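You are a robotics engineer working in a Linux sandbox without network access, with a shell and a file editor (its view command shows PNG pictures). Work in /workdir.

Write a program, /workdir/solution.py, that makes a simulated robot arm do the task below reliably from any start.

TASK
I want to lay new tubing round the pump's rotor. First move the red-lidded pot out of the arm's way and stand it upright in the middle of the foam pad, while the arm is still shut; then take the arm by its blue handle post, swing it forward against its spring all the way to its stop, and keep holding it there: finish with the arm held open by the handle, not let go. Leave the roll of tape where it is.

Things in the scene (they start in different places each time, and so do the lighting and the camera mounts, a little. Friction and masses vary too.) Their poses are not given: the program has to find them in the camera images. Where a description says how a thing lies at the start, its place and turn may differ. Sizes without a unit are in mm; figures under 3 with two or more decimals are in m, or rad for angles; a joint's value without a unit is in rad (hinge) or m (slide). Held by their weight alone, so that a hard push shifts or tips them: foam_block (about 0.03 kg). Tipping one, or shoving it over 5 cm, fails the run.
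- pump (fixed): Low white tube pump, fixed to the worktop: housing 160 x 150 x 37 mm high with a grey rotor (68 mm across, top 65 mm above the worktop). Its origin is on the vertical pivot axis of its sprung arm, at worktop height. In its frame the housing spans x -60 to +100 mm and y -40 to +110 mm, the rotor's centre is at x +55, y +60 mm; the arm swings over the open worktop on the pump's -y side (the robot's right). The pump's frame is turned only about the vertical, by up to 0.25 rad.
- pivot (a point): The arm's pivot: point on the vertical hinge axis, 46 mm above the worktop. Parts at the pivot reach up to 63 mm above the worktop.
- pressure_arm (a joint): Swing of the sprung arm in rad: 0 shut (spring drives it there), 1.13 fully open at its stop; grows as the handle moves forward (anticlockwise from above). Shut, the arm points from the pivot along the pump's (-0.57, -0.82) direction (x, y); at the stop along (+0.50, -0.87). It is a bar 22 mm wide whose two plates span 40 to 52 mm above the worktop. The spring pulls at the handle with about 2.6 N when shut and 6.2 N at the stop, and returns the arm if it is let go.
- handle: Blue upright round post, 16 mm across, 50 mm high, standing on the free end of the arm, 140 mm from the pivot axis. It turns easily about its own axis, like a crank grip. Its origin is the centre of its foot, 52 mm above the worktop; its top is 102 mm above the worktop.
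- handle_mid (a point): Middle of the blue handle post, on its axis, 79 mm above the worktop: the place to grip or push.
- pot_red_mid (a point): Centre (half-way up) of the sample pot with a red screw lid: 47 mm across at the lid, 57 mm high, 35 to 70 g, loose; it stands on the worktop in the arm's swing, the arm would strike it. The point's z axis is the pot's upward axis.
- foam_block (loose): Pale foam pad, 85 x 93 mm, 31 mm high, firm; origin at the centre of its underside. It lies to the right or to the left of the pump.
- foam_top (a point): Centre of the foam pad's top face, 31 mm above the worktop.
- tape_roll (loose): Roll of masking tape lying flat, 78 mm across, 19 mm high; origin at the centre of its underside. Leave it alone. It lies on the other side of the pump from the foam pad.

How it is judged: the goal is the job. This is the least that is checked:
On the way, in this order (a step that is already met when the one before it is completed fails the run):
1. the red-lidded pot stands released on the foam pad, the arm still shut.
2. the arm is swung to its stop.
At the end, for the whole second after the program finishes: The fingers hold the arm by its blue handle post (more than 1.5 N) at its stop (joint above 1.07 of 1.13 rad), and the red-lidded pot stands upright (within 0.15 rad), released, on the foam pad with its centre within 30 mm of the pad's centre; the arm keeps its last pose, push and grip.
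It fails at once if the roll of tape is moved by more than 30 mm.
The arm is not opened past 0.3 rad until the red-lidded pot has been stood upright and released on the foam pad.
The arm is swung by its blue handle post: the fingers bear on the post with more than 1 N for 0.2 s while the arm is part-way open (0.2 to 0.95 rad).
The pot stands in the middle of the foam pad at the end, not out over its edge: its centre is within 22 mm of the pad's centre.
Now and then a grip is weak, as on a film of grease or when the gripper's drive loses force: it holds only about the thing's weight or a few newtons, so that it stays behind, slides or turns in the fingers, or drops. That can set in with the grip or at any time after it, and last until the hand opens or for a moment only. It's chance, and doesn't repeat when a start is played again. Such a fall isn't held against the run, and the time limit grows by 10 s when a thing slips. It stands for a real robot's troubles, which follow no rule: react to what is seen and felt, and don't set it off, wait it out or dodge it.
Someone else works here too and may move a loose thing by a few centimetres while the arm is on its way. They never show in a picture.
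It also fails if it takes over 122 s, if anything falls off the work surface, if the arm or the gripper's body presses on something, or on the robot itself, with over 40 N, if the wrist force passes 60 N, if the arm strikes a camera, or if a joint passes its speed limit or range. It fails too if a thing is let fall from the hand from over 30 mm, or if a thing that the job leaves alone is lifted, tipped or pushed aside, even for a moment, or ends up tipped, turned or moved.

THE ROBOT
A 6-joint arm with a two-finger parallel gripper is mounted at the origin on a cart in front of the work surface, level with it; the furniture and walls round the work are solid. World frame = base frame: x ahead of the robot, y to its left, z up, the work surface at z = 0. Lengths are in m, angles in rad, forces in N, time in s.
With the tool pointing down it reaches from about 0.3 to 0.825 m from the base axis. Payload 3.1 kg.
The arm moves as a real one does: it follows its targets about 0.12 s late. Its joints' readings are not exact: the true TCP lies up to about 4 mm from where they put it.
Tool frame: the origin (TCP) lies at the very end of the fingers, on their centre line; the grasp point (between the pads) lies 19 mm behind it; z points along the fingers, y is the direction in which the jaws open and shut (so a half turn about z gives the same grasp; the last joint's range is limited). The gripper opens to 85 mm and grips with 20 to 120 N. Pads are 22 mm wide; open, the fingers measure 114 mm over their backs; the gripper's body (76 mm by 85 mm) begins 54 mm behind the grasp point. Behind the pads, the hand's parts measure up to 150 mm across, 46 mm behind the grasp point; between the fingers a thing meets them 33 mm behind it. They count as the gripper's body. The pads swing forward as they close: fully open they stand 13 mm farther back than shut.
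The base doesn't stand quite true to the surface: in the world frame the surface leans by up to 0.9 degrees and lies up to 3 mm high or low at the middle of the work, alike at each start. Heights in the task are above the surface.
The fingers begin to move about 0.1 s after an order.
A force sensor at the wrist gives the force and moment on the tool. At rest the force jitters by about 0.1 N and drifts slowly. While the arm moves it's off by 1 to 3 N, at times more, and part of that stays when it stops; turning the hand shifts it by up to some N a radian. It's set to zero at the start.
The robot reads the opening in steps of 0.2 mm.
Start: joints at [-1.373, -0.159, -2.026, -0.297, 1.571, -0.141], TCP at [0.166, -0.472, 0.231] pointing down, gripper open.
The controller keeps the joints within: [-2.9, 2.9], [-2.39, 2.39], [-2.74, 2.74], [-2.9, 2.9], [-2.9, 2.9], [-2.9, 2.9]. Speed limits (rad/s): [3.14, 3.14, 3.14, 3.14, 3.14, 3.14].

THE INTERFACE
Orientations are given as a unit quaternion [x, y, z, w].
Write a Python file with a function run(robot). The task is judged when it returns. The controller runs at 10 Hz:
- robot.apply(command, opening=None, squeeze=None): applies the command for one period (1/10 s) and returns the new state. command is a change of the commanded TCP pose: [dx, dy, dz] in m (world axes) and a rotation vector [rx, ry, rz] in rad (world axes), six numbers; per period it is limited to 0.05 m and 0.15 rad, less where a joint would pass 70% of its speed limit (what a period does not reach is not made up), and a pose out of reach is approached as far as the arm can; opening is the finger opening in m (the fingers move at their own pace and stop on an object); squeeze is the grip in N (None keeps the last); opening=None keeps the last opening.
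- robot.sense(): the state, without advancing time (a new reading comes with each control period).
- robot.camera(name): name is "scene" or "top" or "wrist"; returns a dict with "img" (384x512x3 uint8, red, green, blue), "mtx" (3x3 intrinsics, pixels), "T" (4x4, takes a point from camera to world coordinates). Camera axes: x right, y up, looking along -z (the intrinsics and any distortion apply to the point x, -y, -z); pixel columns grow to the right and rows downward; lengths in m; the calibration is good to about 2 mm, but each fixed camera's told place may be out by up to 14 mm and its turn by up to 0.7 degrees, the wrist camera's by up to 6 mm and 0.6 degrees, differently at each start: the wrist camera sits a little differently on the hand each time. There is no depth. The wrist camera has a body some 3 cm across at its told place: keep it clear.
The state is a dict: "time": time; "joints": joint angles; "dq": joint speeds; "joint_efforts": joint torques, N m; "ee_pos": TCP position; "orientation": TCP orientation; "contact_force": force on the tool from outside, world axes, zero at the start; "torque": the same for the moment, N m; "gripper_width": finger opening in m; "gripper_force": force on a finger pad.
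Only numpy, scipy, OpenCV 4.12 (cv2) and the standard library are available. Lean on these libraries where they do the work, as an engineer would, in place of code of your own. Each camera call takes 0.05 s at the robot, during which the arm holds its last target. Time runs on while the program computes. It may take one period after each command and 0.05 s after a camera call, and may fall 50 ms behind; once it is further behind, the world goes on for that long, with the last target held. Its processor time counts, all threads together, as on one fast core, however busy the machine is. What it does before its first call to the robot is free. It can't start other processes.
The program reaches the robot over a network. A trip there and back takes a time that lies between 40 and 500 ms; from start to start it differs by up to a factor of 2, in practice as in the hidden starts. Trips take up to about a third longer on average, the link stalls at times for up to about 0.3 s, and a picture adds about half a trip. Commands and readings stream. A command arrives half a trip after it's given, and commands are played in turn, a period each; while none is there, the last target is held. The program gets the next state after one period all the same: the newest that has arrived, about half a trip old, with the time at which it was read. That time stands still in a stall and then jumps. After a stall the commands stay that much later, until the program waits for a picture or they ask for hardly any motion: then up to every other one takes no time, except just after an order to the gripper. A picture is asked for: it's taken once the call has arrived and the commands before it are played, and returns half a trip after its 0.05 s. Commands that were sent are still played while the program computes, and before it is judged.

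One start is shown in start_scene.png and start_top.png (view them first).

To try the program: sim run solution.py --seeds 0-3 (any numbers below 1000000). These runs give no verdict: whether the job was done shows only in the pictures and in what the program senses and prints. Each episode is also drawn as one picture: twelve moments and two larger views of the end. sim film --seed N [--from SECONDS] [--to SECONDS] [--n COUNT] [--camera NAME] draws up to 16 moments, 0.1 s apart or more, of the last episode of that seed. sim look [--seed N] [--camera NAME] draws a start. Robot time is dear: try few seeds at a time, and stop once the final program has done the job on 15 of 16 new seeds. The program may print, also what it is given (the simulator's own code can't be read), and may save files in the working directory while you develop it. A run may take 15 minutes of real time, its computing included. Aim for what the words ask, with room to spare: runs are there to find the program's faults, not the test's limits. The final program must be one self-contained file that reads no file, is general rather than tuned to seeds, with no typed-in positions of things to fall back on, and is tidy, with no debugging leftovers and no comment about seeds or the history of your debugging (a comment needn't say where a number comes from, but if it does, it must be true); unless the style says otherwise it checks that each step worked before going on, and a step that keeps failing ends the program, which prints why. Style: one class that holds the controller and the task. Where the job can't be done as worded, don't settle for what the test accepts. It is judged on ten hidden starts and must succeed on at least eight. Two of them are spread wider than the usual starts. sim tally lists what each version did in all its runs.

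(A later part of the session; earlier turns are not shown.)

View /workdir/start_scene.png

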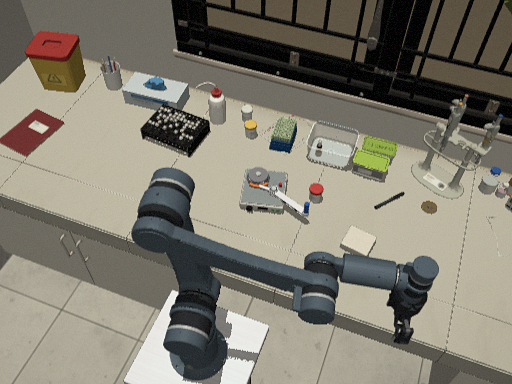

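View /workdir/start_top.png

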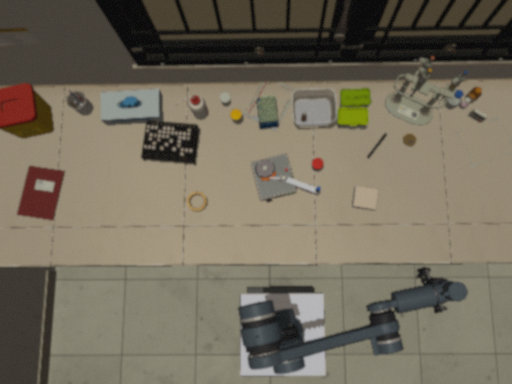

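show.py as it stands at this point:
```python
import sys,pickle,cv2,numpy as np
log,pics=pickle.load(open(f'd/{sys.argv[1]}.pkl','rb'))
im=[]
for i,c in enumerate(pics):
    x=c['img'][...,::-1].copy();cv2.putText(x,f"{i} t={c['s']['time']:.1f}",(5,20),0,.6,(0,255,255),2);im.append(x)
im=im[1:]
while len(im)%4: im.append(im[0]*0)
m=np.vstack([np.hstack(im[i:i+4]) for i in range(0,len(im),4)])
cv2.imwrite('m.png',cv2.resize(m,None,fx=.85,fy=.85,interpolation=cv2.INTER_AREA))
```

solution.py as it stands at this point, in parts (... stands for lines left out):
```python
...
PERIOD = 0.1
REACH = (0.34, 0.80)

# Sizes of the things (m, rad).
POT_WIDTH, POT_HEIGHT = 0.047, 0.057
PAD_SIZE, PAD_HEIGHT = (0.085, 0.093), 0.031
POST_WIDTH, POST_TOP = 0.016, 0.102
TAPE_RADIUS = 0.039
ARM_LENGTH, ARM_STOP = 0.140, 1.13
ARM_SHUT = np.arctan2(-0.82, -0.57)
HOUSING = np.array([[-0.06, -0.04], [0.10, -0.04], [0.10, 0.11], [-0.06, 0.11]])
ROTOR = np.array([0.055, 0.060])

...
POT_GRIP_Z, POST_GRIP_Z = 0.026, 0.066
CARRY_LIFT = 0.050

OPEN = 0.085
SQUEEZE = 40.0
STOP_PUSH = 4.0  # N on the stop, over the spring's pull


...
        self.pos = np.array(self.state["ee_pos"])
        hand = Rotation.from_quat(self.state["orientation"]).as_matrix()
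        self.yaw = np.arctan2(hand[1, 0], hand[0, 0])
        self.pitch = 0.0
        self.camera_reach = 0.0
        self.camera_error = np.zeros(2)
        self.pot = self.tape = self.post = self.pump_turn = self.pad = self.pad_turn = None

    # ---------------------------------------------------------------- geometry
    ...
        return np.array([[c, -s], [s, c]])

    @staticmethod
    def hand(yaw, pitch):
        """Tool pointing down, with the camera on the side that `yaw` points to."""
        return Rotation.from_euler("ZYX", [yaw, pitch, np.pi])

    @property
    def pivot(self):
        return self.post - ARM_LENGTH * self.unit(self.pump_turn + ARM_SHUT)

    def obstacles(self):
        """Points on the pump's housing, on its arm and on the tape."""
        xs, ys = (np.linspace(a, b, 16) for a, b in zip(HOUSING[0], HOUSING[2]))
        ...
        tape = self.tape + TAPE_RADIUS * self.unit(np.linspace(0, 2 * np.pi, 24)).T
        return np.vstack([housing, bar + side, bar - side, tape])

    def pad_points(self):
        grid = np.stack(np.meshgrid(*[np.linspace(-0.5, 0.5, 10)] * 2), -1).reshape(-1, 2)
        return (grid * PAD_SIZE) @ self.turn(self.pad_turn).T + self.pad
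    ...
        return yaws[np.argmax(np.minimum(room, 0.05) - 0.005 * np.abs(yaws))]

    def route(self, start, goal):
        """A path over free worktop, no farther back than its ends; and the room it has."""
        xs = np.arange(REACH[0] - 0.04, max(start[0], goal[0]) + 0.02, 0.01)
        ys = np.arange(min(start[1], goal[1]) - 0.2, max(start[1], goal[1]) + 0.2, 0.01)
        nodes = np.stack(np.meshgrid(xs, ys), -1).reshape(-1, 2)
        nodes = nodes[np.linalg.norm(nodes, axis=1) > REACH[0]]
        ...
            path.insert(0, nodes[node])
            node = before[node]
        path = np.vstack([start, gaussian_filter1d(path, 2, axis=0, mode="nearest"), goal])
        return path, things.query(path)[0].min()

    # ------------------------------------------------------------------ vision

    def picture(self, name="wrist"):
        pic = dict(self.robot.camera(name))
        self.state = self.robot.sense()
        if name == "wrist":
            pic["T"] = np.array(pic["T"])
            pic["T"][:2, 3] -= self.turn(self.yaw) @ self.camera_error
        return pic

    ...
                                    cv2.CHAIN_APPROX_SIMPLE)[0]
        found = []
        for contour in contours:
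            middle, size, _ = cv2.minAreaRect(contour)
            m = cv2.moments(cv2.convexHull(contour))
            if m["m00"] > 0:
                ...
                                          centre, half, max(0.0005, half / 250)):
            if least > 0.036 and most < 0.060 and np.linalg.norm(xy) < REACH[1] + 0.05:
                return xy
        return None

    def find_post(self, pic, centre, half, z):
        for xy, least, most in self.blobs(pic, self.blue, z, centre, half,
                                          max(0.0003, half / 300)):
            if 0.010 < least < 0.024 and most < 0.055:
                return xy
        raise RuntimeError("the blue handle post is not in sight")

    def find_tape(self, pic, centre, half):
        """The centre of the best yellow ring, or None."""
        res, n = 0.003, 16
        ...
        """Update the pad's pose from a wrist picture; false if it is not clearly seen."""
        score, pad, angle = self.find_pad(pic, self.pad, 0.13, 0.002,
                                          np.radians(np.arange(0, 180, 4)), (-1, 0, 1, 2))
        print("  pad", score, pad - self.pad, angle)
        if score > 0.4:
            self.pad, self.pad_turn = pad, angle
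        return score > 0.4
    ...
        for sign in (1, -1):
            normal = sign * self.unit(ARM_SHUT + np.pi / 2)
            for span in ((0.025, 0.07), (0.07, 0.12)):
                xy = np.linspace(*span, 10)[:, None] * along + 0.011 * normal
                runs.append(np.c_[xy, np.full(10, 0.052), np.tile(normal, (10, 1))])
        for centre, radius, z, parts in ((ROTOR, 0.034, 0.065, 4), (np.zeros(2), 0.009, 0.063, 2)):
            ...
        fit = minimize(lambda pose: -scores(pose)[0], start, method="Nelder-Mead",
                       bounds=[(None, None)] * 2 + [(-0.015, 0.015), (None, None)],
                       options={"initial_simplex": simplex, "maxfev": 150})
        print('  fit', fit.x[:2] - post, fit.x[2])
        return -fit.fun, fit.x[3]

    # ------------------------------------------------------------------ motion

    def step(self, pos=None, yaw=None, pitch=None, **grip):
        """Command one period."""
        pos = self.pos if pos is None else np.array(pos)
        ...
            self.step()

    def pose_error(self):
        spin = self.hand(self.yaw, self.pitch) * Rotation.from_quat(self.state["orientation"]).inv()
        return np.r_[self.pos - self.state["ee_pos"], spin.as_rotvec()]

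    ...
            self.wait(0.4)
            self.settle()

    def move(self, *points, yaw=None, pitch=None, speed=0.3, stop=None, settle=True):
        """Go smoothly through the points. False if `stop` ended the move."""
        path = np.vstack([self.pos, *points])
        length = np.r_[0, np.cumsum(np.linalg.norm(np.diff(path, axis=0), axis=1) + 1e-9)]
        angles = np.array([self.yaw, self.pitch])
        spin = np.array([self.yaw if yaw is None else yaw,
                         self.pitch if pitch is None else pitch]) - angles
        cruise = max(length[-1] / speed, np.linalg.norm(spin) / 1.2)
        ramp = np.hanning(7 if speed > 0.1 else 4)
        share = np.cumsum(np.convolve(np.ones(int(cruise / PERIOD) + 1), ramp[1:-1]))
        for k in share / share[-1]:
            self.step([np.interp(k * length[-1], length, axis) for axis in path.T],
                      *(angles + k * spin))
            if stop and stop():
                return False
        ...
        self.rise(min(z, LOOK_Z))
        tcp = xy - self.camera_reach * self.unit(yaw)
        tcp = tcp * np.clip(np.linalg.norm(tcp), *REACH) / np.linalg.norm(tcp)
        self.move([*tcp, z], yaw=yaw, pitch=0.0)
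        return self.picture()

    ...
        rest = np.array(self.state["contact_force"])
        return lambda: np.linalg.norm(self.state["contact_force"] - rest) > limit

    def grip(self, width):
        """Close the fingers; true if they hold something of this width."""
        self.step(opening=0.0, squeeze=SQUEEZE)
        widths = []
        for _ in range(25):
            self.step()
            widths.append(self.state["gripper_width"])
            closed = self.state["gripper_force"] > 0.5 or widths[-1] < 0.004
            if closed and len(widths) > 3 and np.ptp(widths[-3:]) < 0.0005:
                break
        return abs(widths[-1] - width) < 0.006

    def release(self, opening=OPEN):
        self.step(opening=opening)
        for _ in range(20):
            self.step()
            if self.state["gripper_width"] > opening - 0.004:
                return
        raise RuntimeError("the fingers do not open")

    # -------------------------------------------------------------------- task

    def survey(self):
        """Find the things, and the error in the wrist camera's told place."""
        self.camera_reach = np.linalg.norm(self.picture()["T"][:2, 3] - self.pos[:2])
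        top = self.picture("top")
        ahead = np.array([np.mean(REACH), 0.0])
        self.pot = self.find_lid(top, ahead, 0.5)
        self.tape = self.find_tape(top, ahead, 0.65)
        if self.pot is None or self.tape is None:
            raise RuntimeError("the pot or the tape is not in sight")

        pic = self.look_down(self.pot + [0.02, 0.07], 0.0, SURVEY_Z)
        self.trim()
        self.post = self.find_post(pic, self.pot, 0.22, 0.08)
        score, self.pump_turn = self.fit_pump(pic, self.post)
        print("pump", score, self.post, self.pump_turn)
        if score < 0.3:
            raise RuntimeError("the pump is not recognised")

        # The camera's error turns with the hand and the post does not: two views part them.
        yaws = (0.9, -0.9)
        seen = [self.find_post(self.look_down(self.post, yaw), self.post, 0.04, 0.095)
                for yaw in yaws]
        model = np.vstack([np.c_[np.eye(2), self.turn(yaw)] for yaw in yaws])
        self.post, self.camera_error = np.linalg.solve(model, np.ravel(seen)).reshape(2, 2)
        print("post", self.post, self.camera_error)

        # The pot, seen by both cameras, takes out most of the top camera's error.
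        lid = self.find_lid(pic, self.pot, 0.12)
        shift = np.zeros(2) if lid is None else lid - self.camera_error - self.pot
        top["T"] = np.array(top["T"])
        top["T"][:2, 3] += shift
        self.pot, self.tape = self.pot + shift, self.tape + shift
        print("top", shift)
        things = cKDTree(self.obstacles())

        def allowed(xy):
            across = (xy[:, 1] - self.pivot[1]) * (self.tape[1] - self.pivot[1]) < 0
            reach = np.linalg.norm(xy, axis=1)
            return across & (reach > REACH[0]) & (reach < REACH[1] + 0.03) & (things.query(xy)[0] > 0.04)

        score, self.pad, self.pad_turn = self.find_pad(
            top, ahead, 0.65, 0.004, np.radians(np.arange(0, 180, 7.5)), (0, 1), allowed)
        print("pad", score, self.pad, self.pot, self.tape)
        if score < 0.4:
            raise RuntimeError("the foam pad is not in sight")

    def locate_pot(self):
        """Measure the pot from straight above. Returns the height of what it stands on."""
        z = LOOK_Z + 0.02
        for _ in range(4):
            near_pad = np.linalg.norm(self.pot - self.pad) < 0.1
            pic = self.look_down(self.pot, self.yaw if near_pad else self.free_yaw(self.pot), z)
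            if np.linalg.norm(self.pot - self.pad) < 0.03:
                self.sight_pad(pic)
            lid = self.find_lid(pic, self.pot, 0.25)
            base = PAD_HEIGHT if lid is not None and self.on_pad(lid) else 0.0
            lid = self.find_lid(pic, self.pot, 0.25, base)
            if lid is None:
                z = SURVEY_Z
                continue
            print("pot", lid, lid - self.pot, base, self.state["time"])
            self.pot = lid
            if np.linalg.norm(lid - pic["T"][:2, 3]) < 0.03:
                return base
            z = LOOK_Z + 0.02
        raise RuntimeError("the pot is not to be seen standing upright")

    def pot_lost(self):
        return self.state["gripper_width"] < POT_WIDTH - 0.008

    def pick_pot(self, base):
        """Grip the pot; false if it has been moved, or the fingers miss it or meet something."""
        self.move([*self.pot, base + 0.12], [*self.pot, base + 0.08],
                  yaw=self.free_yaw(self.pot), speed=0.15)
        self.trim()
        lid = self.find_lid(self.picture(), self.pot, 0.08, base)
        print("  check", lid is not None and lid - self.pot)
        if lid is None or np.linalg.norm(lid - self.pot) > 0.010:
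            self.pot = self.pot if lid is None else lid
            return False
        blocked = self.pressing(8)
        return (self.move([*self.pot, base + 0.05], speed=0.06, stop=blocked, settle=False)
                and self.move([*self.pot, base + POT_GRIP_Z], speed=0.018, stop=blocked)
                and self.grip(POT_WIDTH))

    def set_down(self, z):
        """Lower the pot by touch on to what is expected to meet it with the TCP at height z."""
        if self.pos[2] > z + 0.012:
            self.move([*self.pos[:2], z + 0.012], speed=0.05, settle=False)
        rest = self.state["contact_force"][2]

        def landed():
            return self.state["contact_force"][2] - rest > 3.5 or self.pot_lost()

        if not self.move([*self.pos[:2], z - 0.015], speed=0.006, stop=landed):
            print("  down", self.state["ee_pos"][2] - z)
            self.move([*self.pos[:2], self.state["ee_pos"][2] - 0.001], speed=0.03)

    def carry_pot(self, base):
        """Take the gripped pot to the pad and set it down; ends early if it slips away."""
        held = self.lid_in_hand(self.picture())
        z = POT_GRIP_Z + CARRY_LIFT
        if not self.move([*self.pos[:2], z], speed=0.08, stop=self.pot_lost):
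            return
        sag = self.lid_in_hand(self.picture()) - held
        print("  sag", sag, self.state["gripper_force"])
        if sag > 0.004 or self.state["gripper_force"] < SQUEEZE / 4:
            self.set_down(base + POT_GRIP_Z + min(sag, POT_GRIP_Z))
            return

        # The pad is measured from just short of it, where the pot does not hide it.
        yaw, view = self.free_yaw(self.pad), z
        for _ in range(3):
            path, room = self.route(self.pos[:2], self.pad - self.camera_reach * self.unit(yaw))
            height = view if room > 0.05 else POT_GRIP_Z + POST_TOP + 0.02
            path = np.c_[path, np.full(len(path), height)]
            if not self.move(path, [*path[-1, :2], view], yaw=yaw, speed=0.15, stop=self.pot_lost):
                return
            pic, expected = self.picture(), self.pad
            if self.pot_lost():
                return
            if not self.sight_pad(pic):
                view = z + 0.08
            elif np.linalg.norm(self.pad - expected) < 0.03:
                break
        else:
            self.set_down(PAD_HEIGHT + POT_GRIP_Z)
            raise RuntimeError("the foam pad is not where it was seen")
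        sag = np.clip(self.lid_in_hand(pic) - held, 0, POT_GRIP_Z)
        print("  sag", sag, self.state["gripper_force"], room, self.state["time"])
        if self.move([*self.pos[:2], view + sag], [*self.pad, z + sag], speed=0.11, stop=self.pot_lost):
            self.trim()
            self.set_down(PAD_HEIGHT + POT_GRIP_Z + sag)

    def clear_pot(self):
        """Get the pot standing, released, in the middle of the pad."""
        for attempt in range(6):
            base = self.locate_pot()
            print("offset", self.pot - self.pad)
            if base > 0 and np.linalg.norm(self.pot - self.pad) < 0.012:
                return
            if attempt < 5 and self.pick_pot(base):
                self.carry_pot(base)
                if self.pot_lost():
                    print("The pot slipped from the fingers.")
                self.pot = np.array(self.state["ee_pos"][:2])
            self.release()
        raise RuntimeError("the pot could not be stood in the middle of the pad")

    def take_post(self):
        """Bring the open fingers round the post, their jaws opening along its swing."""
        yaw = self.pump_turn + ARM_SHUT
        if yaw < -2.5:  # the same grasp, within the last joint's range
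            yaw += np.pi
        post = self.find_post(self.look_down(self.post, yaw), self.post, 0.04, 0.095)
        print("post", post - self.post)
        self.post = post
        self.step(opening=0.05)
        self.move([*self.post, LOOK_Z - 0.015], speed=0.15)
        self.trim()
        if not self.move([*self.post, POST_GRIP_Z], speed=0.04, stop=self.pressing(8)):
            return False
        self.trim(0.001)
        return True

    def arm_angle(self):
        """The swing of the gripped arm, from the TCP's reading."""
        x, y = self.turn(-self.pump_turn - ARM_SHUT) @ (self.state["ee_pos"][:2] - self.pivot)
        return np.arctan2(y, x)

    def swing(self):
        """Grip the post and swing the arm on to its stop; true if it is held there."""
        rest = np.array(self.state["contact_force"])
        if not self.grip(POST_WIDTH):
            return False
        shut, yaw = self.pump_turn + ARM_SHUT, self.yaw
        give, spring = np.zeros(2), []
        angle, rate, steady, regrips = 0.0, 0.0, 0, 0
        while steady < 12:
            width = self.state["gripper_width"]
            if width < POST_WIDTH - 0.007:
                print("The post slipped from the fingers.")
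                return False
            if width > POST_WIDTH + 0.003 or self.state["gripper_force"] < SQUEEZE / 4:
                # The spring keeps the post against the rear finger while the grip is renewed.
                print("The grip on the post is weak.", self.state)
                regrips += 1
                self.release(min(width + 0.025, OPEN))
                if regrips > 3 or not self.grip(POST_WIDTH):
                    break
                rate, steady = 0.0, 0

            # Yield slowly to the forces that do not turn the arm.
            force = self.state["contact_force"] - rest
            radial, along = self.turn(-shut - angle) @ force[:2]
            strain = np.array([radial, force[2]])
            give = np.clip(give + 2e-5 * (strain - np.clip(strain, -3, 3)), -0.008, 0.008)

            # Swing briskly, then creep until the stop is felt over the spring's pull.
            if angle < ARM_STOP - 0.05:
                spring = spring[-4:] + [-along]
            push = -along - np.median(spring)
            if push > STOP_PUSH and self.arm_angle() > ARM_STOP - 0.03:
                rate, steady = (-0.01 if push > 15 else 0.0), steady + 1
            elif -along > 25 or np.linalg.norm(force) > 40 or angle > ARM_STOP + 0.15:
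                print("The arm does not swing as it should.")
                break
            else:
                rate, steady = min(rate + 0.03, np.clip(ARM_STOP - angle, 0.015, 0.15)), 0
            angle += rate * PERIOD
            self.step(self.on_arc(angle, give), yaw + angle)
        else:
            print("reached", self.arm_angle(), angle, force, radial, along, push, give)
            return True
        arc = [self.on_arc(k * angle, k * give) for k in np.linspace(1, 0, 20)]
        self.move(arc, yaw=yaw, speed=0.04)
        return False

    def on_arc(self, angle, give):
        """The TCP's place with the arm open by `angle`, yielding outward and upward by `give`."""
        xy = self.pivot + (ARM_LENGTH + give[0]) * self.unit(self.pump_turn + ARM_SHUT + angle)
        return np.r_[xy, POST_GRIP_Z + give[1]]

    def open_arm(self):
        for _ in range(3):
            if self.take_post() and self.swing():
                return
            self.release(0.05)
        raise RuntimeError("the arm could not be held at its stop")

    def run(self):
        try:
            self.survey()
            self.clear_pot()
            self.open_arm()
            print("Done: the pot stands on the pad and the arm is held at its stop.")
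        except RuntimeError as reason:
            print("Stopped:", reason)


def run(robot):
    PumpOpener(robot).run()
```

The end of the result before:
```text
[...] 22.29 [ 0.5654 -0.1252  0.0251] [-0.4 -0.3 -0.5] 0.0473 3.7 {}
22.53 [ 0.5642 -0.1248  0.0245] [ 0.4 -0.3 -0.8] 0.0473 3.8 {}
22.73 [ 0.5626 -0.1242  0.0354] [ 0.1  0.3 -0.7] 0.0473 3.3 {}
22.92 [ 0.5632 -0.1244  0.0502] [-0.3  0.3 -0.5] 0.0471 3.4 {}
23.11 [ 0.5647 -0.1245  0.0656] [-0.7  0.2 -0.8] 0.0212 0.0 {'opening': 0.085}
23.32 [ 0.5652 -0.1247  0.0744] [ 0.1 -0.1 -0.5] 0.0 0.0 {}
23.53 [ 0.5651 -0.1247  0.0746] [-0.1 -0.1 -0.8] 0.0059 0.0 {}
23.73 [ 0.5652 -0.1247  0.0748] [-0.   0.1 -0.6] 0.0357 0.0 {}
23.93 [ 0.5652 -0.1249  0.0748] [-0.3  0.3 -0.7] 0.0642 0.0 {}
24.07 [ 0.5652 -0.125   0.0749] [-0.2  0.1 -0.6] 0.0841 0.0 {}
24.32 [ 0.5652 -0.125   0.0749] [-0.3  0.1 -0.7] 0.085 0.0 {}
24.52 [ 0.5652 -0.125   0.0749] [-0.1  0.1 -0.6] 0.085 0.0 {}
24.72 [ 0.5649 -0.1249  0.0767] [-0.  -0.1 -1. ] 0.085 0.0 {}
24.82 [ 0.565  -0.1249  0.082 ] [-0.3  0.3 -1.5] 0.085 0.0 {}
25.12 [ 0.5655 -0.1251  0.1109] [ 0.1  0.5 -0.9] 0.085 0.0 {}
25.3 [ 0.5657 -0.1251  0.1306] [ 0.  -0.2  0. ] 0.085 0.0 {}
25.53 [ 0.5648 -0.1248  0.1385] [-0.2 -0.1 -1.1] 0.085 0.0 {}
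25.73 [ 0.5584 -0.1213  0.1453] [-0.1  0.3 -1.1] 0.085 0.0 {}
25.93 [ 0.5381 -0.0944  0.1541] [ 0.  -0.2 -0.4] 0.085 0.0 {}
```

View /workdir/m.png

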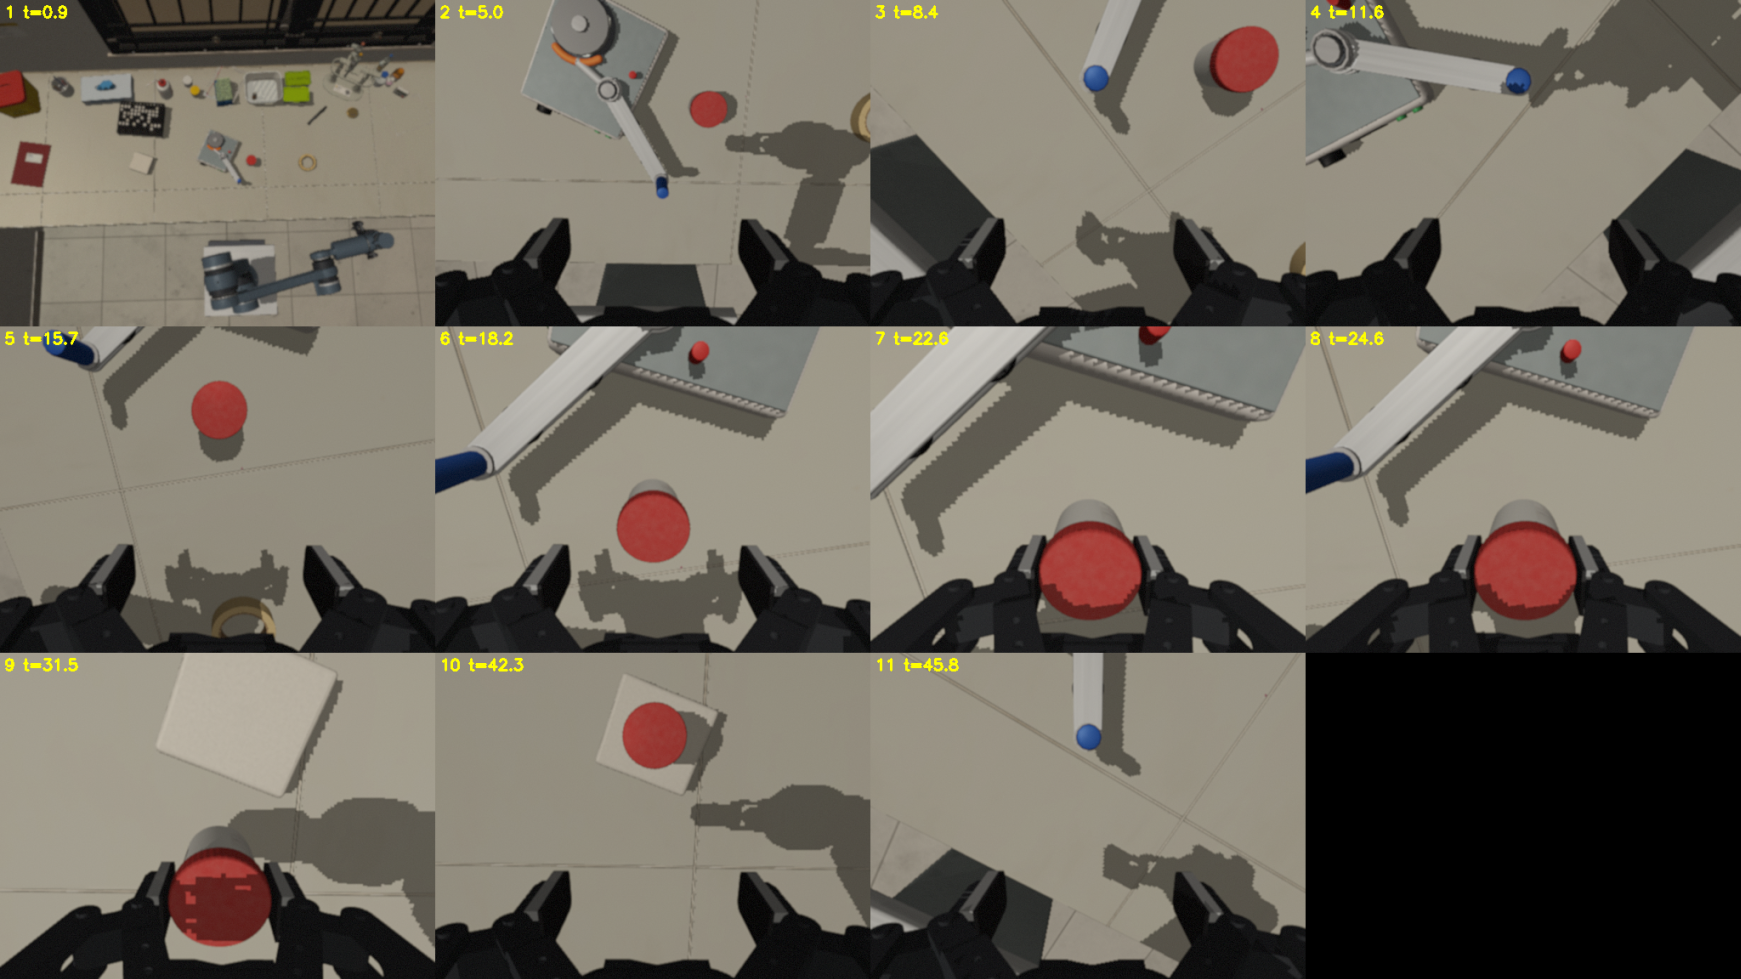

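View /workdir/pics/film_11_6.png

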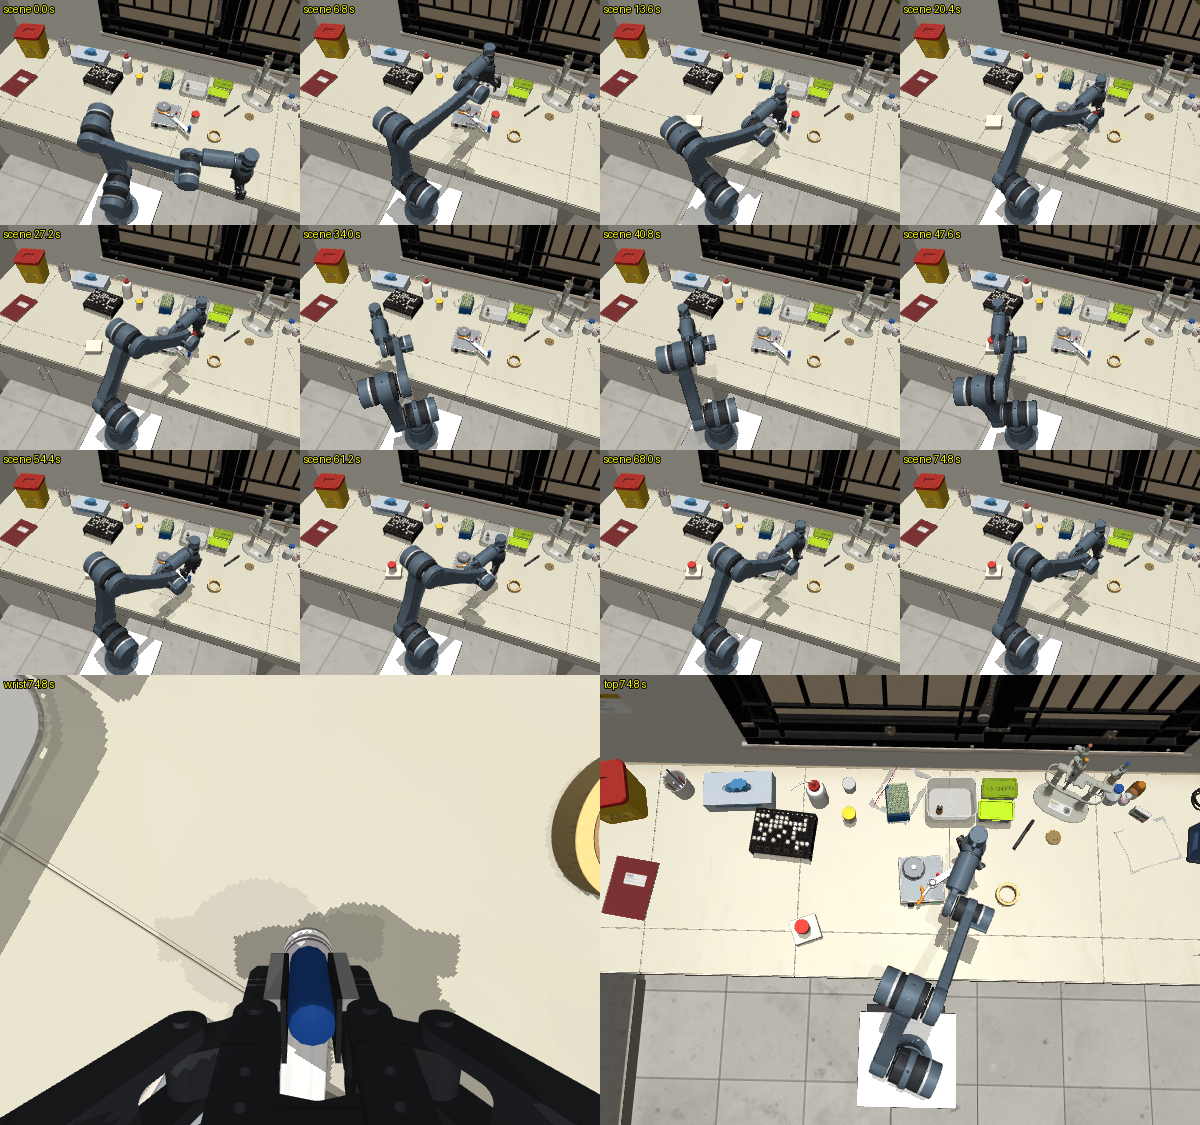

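```bash
cd /workdir; cp solution.py v2.py; python3 - <<'E'
import re
s=open('solution.py').read()
def rep(a,b):
    global s
    assert s.count(a)==1,(a,s.count(a))
    s=s.replace(a,b)
rep("        print('  fit', fit.x[:2] - post, fit.x[2])\n","")
rep('        print("  pad", score, pad - self.pad, angle)\n',"")
a=s.index('    def obstacles');b=s.index('    def pad_points')
s=s[:a]+'''    def pump_points(self):
        """Points on the pump's housing and along both sides of its shut arm."""
        xs, ys = (np.linspace(*span, 16) for span in HOUSING)
        housing = np.stack(np.meshgrid(xs, ys), -1).reshape(-1, 2)
        housing = housing @ self.turn(self.pump_turn).T + self.pivot
        side = ARM_WIDTH / 2 * self.unit(self.pump_turn + ARM_SHUT + np.pi / 2)
        bar = np.linspace(self.pivot, self.post + 0.1 * (self.post - self.pivot), 16)
        return np.vstack([housing, bar + side, bar - side])

    def obstacles(self):
        tape = self.tape + TAPE_RADIUS * self.unit(np.linspace(0, 2 * np.pi, 24)).T
        return np.vstack([self.pump_points(), tape])

'''+s[b:]
rep("HOUSING = np.array([[-0.06, -0.04], [0.10, -0.04], [0.10, 0.11], [-0.06, 0.11]])","HOUSING = ((-0.06, 0.10), (-0.04, 0.11))")
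rep("ARM_LENGTH, ARM_STOP = 0.140, 1.13","ARM_LENGTH, ARM_WIDTH, ARM_STOP = 0.140, 0.022, 1.13")
rep("* along + 0.011 * normal","* along + ARM_WIDTH / 2 * normal")
rep("# Sizes of the things (m, rad).","# Sizes of the things (m, rad); the pump's parts are in its own frame.")
rep('''"""A path over free worktop, no farther back than its ends; and the room it has."""''','''"""A path over free worktop, no farther back than its ends, and its room to the pump."""''')
rep("- 0.2, max(start[1], goal[1]) + 0.2,","- 0.3, max(start[1], goal[1]) + 0.3,")
rep("return path, things.query(path)[0].min()","return path, cKDTree(self.pump_points()).query(path)[0].min()")
rep('''        raise RuntimeError("the blue handle post is not in sight")

    def find_tape''','''        return None

    def find_tape''')
rep('''    def find_post(self, pic, centre, half, z):
''','''    def find_post(self, pic, centre, half, z):
        """The centre of the blue post, taken to be seen at height z, or None."""
''')
rep('''            middle, size, _ = cv2.minAreaRect(contour)''','''            size = cv2.minAreaRect(contour)[1]''')
a=s.index('    def grip(self')
s=s[:a]+'''    def grip(self, width):
        """Close the fingers; true if they hold something of this width."""
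        self.step(opening=0.0, squeeze=SQUEEZE)
        widths = []
        for _ in range(25):
            self.step()
            widths.append(self.state["gripper_width"])
            closed = self.state["gripper_force"] > 0.5 or widths[-1] < 0.004
            if closed and len(widths) > 3 and np.ptp(widths[-3:]) < 0.0005:
                break
        return abs(widths[-1] - width) < 0.006

    def grip_weak(self):
        return self.state["gripper_force"] < SQUEEZE / 2

    def release(self, opening=OPEN):
        self.step(opening=opening)
        for _ in range(25):
            self.step()
            if self.state["gripper_width"] > opening - 0.004:
                return
        raise RuntimeError("the fingers do not open")

    # -------------------------------------------------------- finding the things

    def sight_post(self, yaw):
        """The post's place, from a picture taken straight above it."""
        for z in (LOOK_Z, LOOK_Z + 0.03):
            post = self.find_post(self.look_down(self.post, yaw, z), self.post, 0.05, 0.095)
            if post is not None:
                return post
        raise RuntimeError("the blue handle post is not in sight")

    def locate_pump(self):
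        """Find the pump beside the pot. Returns the picture that showed it."""
        for beside in ([0.02, 0.07], [-0.03, 0.02], [-0.03, 0.12]):
            pic = self.look_down(self.pot + beside, 0.0, SURVEY_Z)
            self.trim()
            self.post = self.find_post(pic, self.pot, 0.22, 0.08)
            if self.post is not None:
                score, self.pump_turn = self.fit_pump(pic, self.post)
                if score > 0.42:
                    return pic
        raise RuntimeError("the pump is not recognised")

    def calibrate(self):
        """Part the camera's error, which turns with the hand, from the post's place."""
        yaws = (0.9, -0.9)
        seen = np.ravel([self.sight_post(yaw) for yaw in yaws])
        model = np.vstack([np.c_[np.eye(2), self.turn(yaw)] for yaw in yaws])
        self.post, self.camera_error = np.linalg.solve(model, seen).reshape(2, 2)
        if np.linalg.norm(self.camera_error) > 0.02:
            raise RuntimeError("the two views of the post disagree")

    def survey(self):
        """Find the pot, the tape, the pump and the pad."""
        self.camera_reach = np.linalg.norm(self.picture()["T"][:2, 3] - self.pos[:2])
        top = self.picture("top")
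        ahead = np.array([np.mean(REACH), 0.0])
        self.pot = self.find_lid(top, ahead, 0.5)
        self.tape = self.find_tape(top, ahead, 0.65)
        if self.pot is None or self.tape is None:
            raise RuntimeError("the pot or the tape is not in sight")
        lid = self.find_lid(self.locate_pump(), self.pot, 0.12)
        self.calibrate()

        # The pot, seen by both cameras, takes out most of the top camera's error.
        shift = np.zeros(2) if lid is None else lid - self.camera_error - self.pot
        top["T"][:2, 3] += shift
        self.pot, self.tape = self.pot + shift, self.tape + shift
        things = cKDTree(self.obstacles())

        def allowed(xy):
            across = (xy[:, 1] - self.pivot[1]) * (self.tape[1] - self.pivot[1]) < 0
            reach = np.linalg.norm(xy, axis=1)
            return (across & (reach > REACH[0]) & (reach < REACH[1] + 0.03)
                    & (things.query(xy)[0] > 0.04))

        score, self.pad, self.pad_turn = self.find_pad(
            top, ahead, 0.65, 0.004, np.radians(np.arange(0, 180, 7.5)), (0, 1), allowed)
        if score < 0.5:
            raise RuntimeError("the foam pad is not in sight")

    def locate_pot(self):
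        """Measure the pot from straight above. Returns the height of what it stands on."""
        z = LOOK_Z + 0.02
        for _ in range(4):
            by_pad = np.linalg.norm(self.pot - self.pad) < 0.07
            pic = self.look_down(self.pot, self.yaw if by_pad else self.free_yaw(self.pot), z)
            if by_pad:
                self.sight_pad(pic)
            lid = self.find_lid(pic, self.pot, 0.25, PAD_HEIGHT)
            base = PAD_HEIGHT if lid is not None and self.on_pad(lid) else 0.0
            lid = self.find_lid(pic, self.pot, 0.25, base)
            if lid is None:
                z = SURVEY_Z
                continue
            self.pot, z = lid, LOOK_Z + 0.02
            if np.linalg.norm(lid - pic["T"][:2, 3]) < 0.03:
                return base
        raise RuntimeError("the pot is not to be seen standing upright")

    # ------------------------------------------------------------------- the pot

    def pot_lost(self):
        return self.state["gripper_width"] < POT_WIDTH - 0.008

    def pick_pot(self, base):
        """Grip the pot; false if it has been moved, or the fingers miss it or meet something."""
        self.move([*self.pot, base + 0.12], [*self.pot, base + 0.08],
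                  yaw=self.free_yaw(self.pot), speed=0.15)
        self.trim()
        lid = self.find_lid(self.picture(), self.pot, 0.08, base)
        if lid is None or np.linalg.norm(lid - self.pot) > 0.010:
            self.pot = self.pot if lid is None else lid
            return False
        blocked = self.pressing(8)
        return (self.move([*self.pot, base + 0.05], speed=0.06, stop=blocked, settle=False)
                and self.move([*self.pot, base + POT_GRIP_Z], speed=0.018, stop=blocked)
                and self.grip(POT_WIDTH))

    def set_down(self, z):
        """Lower the pot by touch; it is expected to land with the TCP at height z."""
        if self.pos[2] > z + 0.012:
            self.move([*self.pos[:2], z + 0.012], speed=0.05, settle=False)
        rest = self.state["contact_force"][2]

        def landed():
            return self.state["contact_force"][2] - rest > 3.5 or self.pot_lost()

        if not self.move([*self.pos[:2], z - 0.015], speed=0.006, stop=landed):
            self.move([*self.pos[:2], self.state["ee_pos"][2] + 0.001], speed=0.03)

    def carry_pot(self, base):
        """Take the gripped pot to the pad and set it down, or put it down if the grip fails."""
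        held = self.lid_in_hand(self.picture())
        z = POT_GRIP_Z + CARRY_LIFT

        def sag(pic):
            return np.clip(self.lid_in_hand(pic) - held, 0, POT_GRIP_Z)

        if self.grip_weak():
            print("The grip on the pot is weak: gripping again.")
            self.release()
            if not self.grip(POT_WIDTH):
                return
        if not self.move([*self.pos[:2], z], speed=0.08, stop=self.pot_lost):
            return
        slid = sag(self.picture())
        if slid > 0.004 or self.grip_weak():
            print("The pot is not held firmly: putting it back.")
            self.set_down(base + POT_GRIP_Z + slid)
            return

        def must_stop():
            free_below = self.pos[2] < z + 0.01 and np.linalg.norm(self.pos[:2] - self.pad) > 0.12
            return self.pot_lost() or (self.grip_weak() and free_below)

        # The pad is measured from just short of it, where the pot does not hide it.
        yaw, view = self.free_yaw(self.pad), z
        for _ in range(3):
            path, room = self.route(self.pos[:2], self.pad - self.camera_reach * self.unit(yaw))
            height = view if room > 0.05 else POT_GRIP_Z + POST_TOP + 0.02
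            arrived = self.move(np.c_[path, np.full(len(path), height)], [*path[-1], view],
                                yaw=yaw, speed=0.15, stop=must_stop)
            if self.pot_lost():
                return
            pic, expected = self.picture(), self.pad
            if self.pot_lost():
                return
            slid = sag(pic)
            if not arrived:
                print("The grip on the pot has weakened: putting it down.")
                self.set_down(POT_GRIP_Z + slid)
                return
            if not self.sight_pad(pic):
                view = z + 0.08
            elif np.linalg.norm(self.pad - expected) < 0.03:
                break
        else:
            raise RuntimeError("the foam pad is not where it was seen")
        if self.move([*self.pos[:2], view + slid], [*self.pad, z + slid], speed=0.11,
                     stop=self.pot_lost):
            self.trim()
            self.set_down(PAD_HEIGHT + POT_GRIP_Z + slid)

    def clear_pot(self):
        """Get the pot standing, released, in the middle of the pad."""
        base = self.locate_pot()
        for _ in range(5):
            if self.pick_pot(base):
                self.carry_pot(base)
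                if self.pot_lost():
                    print("The pot slipped from the fingers.")
                self.pot = np.array(self.state["ee_pos"][:2])
            self.release()
            base = self.locate_pot()
            off = np.linalg.norm(self.pot - self.pad)
            if base > 0 and off < 0.012:
                print(f"The pot stands on the pad, {off * 1000:.0f} mm from its middle.")
                return
        raise RuntimeError("the pot could not be stood in the middle of the pad")

    # ------------------------------------------------------------ the pump's arm

    def on_arc(self, angle, give):
        """The TCP's place with the arm open by `angle`, yielding outward and upward by `give`."""
        xy = self.pivot + (ARM_LENGTH + give[0]) * self.unit(self.pump_turn + ARM_SHUT + angle)
        return np.r_[xy, POST_GRIP_Z + give[1]]

    def arm_angle(self):
        """The swing of the gripped arm, from the TCP's reading."""
        x, y = self.turn(-self.pump_turn - ARM_SHUT) @ (self.state["ee_pos"][:2] - self.pivot)
        return np.arctan2(y, x)

    def reach_post(self):
        """Bring the fingers round the post, so that a pad's face will push it along its swing."""
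        yaw = self.pump_turn + ARM_SHUT
        if yaw < -2.5:  # the same grasp, within the last joint's range
            yaw += np.pi
        self.post = self.sight_post(yaw)
        self.step(opening=POST_OPEN)
        self.move([*self.post, LOOK_Z - 0.015], speed=0.15)
        self.trim()
        if not self.move([*self.post, POST_GRIP_Z], speed=0.04, stop=self.pressing(8)):
            return False
        self.trim(0.001)
        return True

    def swing(self):
        """Grip the post and swing the arm on to its stop; true if it is held there."""
        rest = np.array(self.state["contact_force"])
        if not self.grip(POST_WIDTH):
            return False
        shut, yaw = self.pump_turn + ARM_SHUT, self.yaw
        give, spring = np.zeros(2), []
        angle, rate, steady, regrips = 0.0, 0.0, 0, 0
        while steady < 12:
            width = self.state["gripper_width"]
            if width < POST_WIDTH - 0.007:
                print("The post slipped from the fingers.")
                return False
            if width > POST_WIDTH + 0.003 or self.grip_weak():
                # The spring keeps the post against the rear finger meanwhile.
                print("The grip on the post is weak: gripping again.")
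                regrips += 1
                self.release(min(width + 0.025, OPEN))
                if regrips > 3 or not self.grip(POST_WIDTH):
                    break
                rate, steady = 0.0, 0

            # Yield slowly to the forces that do not turn the arm.
            force = self.state["contact_force"] - rest
            radial, along = self.turn(-shut - angle) @ force[:2]
            strain = np.array([radial, force[2]])
            give = np.clip(give + 2e-5 * (strain - np.clip(strain, -3, 3)), -0.01, 0.01)

            # Swing briskly, then creep until the stop is felt over the spring's pull.
            if angle < ARM_STOP - 0.05:
                spring = spring[-4:] + [-along]
            push = -along - np.median(spring)
            if push > STOP_PUSH and self.arm_angle() > ARM_STOP - 0.03:
                rate, steady = (-0.01 if push > 15 else 0.0), steady + 1
            elif -along > 25 or np.linalg.norm(force) > 40 or angle > ARM_STOP + 0.15:
                print("The arm does not swing as it should: taking it back.")
                break
            else:
                rate, steady = min(rate + 0.03, np.clip(ARM_STOP - angle, 0.015, 0.15)), 0
            angle += rate * PERIOD
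            self.step(self.on_arc(angle, give), yaw + angle)
        else:
            print(f"The arm is held at {self.arm_angle():.2f} rad, with {push:.0f} N on its stop.")
            return True
        self.move([self.on_arc(k * angle, k * give) for k in np.linspace(1, 0, 20)],
                  yaw=yaw, speed=0.04)
        return False

    def open_arm(self):
        for _ in range(3):
            if self.reach_post() and self.swing():
                return
            self.release(POST_OPEN)
        raise RuntimeError("the arm could not be held at its stop")

    def run(self):
        try:
            self.survey()
            self.clear_pot()
            self.open_arm()
        except RuntimeError as reason:
            print("Stopped:", reason)


def run(robot):
    PumpOpener(robot).run()
'''
rep('''OPEN = 0.085
SQUEEZE = 40.0
STOP_PUSH = 4.0  # N on the stop, over the spring's pull''','''# Finger openings (m), the grip, and the least push on the stop over the spring's pull (N).
OPEN, POST_OPEN = 0.085, 0.05
SQUEEZE, STOP_PUSH = 40.0, 4.0''')
rep('''        pic = dict(self.robot.camera(name))
        self.state = self.robot.sense()
        if name == "wrist":
            pic["T"] = np.array(pic["T"])
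''','''        pic = self.robot.camera(name)
        pic = dict(pic, T=np.array(pic["T"]))
        self.state = self.robot.sense()
        if name == "wrist":
''')
# the hand only ever points straight down
rep("        self.pitch = 0.0\n","")
rep("def hand(yaw, pitch):","def hand(yaw):")
rep('Rotation.from_euler("ZYX", [yaw, pitch, np.pi])','Rotation.from_euler("ZX", [yaw, np.pi])')
a=s.index('    def step(self');b=s.index('    def wait(')
s=s[:a]+'''    def step(self, pos=None, yaw=None, **grip):
        """Command one period."""
        pos = self.pos if pos is None else np.array(pos)
        yaw = self.yaw if yaw is None else yaw
        self.state = self.robot.apply(np.r_[pos - self.pos, 0, 0, yaw - self.yaw], **grip)
        self.pos, self.yaw = pos, yaw

'''+s[b:]
rep("self.hand(self.yaw, self.pitch) * Rot","self.hand(self.yaw) * Rot")
rep("yaw=None, pitch=None, speed","yaw=None, speed")
rep('''        angles = np.array([self.yaw, self.pitch])
        spin = np.array([self.yaw if yaw is None else yaw,
                         self.pitch if pitch is None else pitch]) - angles
        cruise = max(length[-1] / speed, np.linalg.norm(spin) / 1.2)''','''        start, spin = self.yaw, 0.0 if yaw is None else yaw - self.yaw
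        cruise = max(length[-1] / speed, abs(spin) / 1.2)''')
rep("*(angles + k * spin))","start + k * spin)")
rep(", yaw=yaw, pitch=0.0)",", yaw=yaw)")
rep('''        self.camera_reach = 0.0
        self.camera_error = np.zeros(2)
''','''        self.camera_reach = 0.0  # how far out from the tool's axis the wrist camera sits
        self.camera_error = np.zeros(2)  # error in its told place, turning with the hand
''')
s=re.sub(r'    # -+ (.*)',lambda m:'    # '+'-'*(72-len(m.group(1)))+' '+m.group(1),s)
open('solution.py','w').write(s)
E
cat >> wrap.py <<'E'
def _trace(name):
    f=getattr(PumpOpener,name)
    def g(self,*a,**k):
        r=f(self,*a,**k); print('   [%.1f] %s'%(self.state['time'],name), r if name!='route' else r[1]); return r
    setattr(PumpOpener,name,g)
for _n in ('find_pad','fit_pump','route','locate_pot','pick_pot'): _trace(_n)
E
cat > fault.py <<'E'
# dev only: let go of the pot mid-carry once, and report a weak grip mid-swing once
_ap=_Rec.apply
def _apply(s,c,**k):
    st=s.r.sense()
    s.n=getattr(s,'n',0);s.m=getattr(s,'m',0);s.weak=getattr(s,'weak',False)
    if st['gripper_force']>20 and st['gripper_width']>.04 and np.linalg.norm(c[:2])>.01: s.n+=1
    if s.n==12 and not k: k=dict(opening=.052);s.n+=1;s.t=3;print('   DROP',st['time'])
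    elif getattr(s,'t',0)>0:
        s.t-=1
        if s.t==0 and not k: k=dict(opening=0.)
    if st['gripper_force']>20 and st['gripper_width']<.02:
        s.m+=1
        if s.m==65: s.weak=True
    if k.get('opening'): s.weak=False
    st=_ap(s,c,**k)
    if getattr(s,'t',0)>0 or (st['gripper_width']>.039 and st['gripper_force']<20 and 13<=s.n<15 and not getattr(s,'gone',0)): st=dict(st,gripper_force=41.)
    if st['gripper_width']<.039: s.gone=1
    return dict(st,gripper_force=4.) if s.weak else st
_Rec.apply=_apply
E
cat solution.py wrap.py fault.py > dev.py; sim run dev.py --seeds 17 | tee out.txt;  python3 show.py $(grep -o 'log [0-9a-f]*' out.txt | head -1 | cut -c5-)
```

View /workdir/m.png

```text
seed 17: ran (97.8 s, 0.53 s of it while the program computed)
  peaks (forces smoothed over 0.04 s; joint_speed as a share of its limit): {'wrist_N': 20.35, 'joint_speed': 0.45}
  printed:
       [5.5] fit_pump (np.float64(0.707107424736023), np.float64(-0.33074649370280235))
       [11.2] find_pad (np.float32(0.9635612), array([ 0.6106, -0.3699]), np.float64(0.1308996938995747))
       [13.4] locate_pot 0.0
       [20.5] pick_pot True
       [23.1] route 0.08066124552242086
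       [26.1] find_pad (np.float32(0.497241), array([ 0.6103, -0.3679]), np.float64(0.13962634015954636))
       DROP 26.8167
    The pot slipped from the fingers.
       [31.6] find_pad (np.float32(0.66434956), array([ 0.6126, -0.3696]), np.float64(0.13962634015954636))
       [31.6] locate_pot 0.031
       [38.5] pick_pot True
       [40.6] route 0.2083708067265185
       [42.5] find_pad (np.float32(0.58920604), array([ 0.6085, -0.3679]), np.float64(0.06981317007977318))
       [52.4] find_pad (np.float32(0.98555744), array([ 0.6126, -0.3696]), np.float64(0.06981317007977318))
       [52.4] locate_pot 0.031
    The pot stands on the pad, 3 mm from its middle.
    The grip on the post is weak: gripping again.
    The arm is held at 1.15 rad, with 9 N on its stop.
    log 5832fa
seed 17 drawn, picture: /workdir/pics/film_12_17.png
1 run
```

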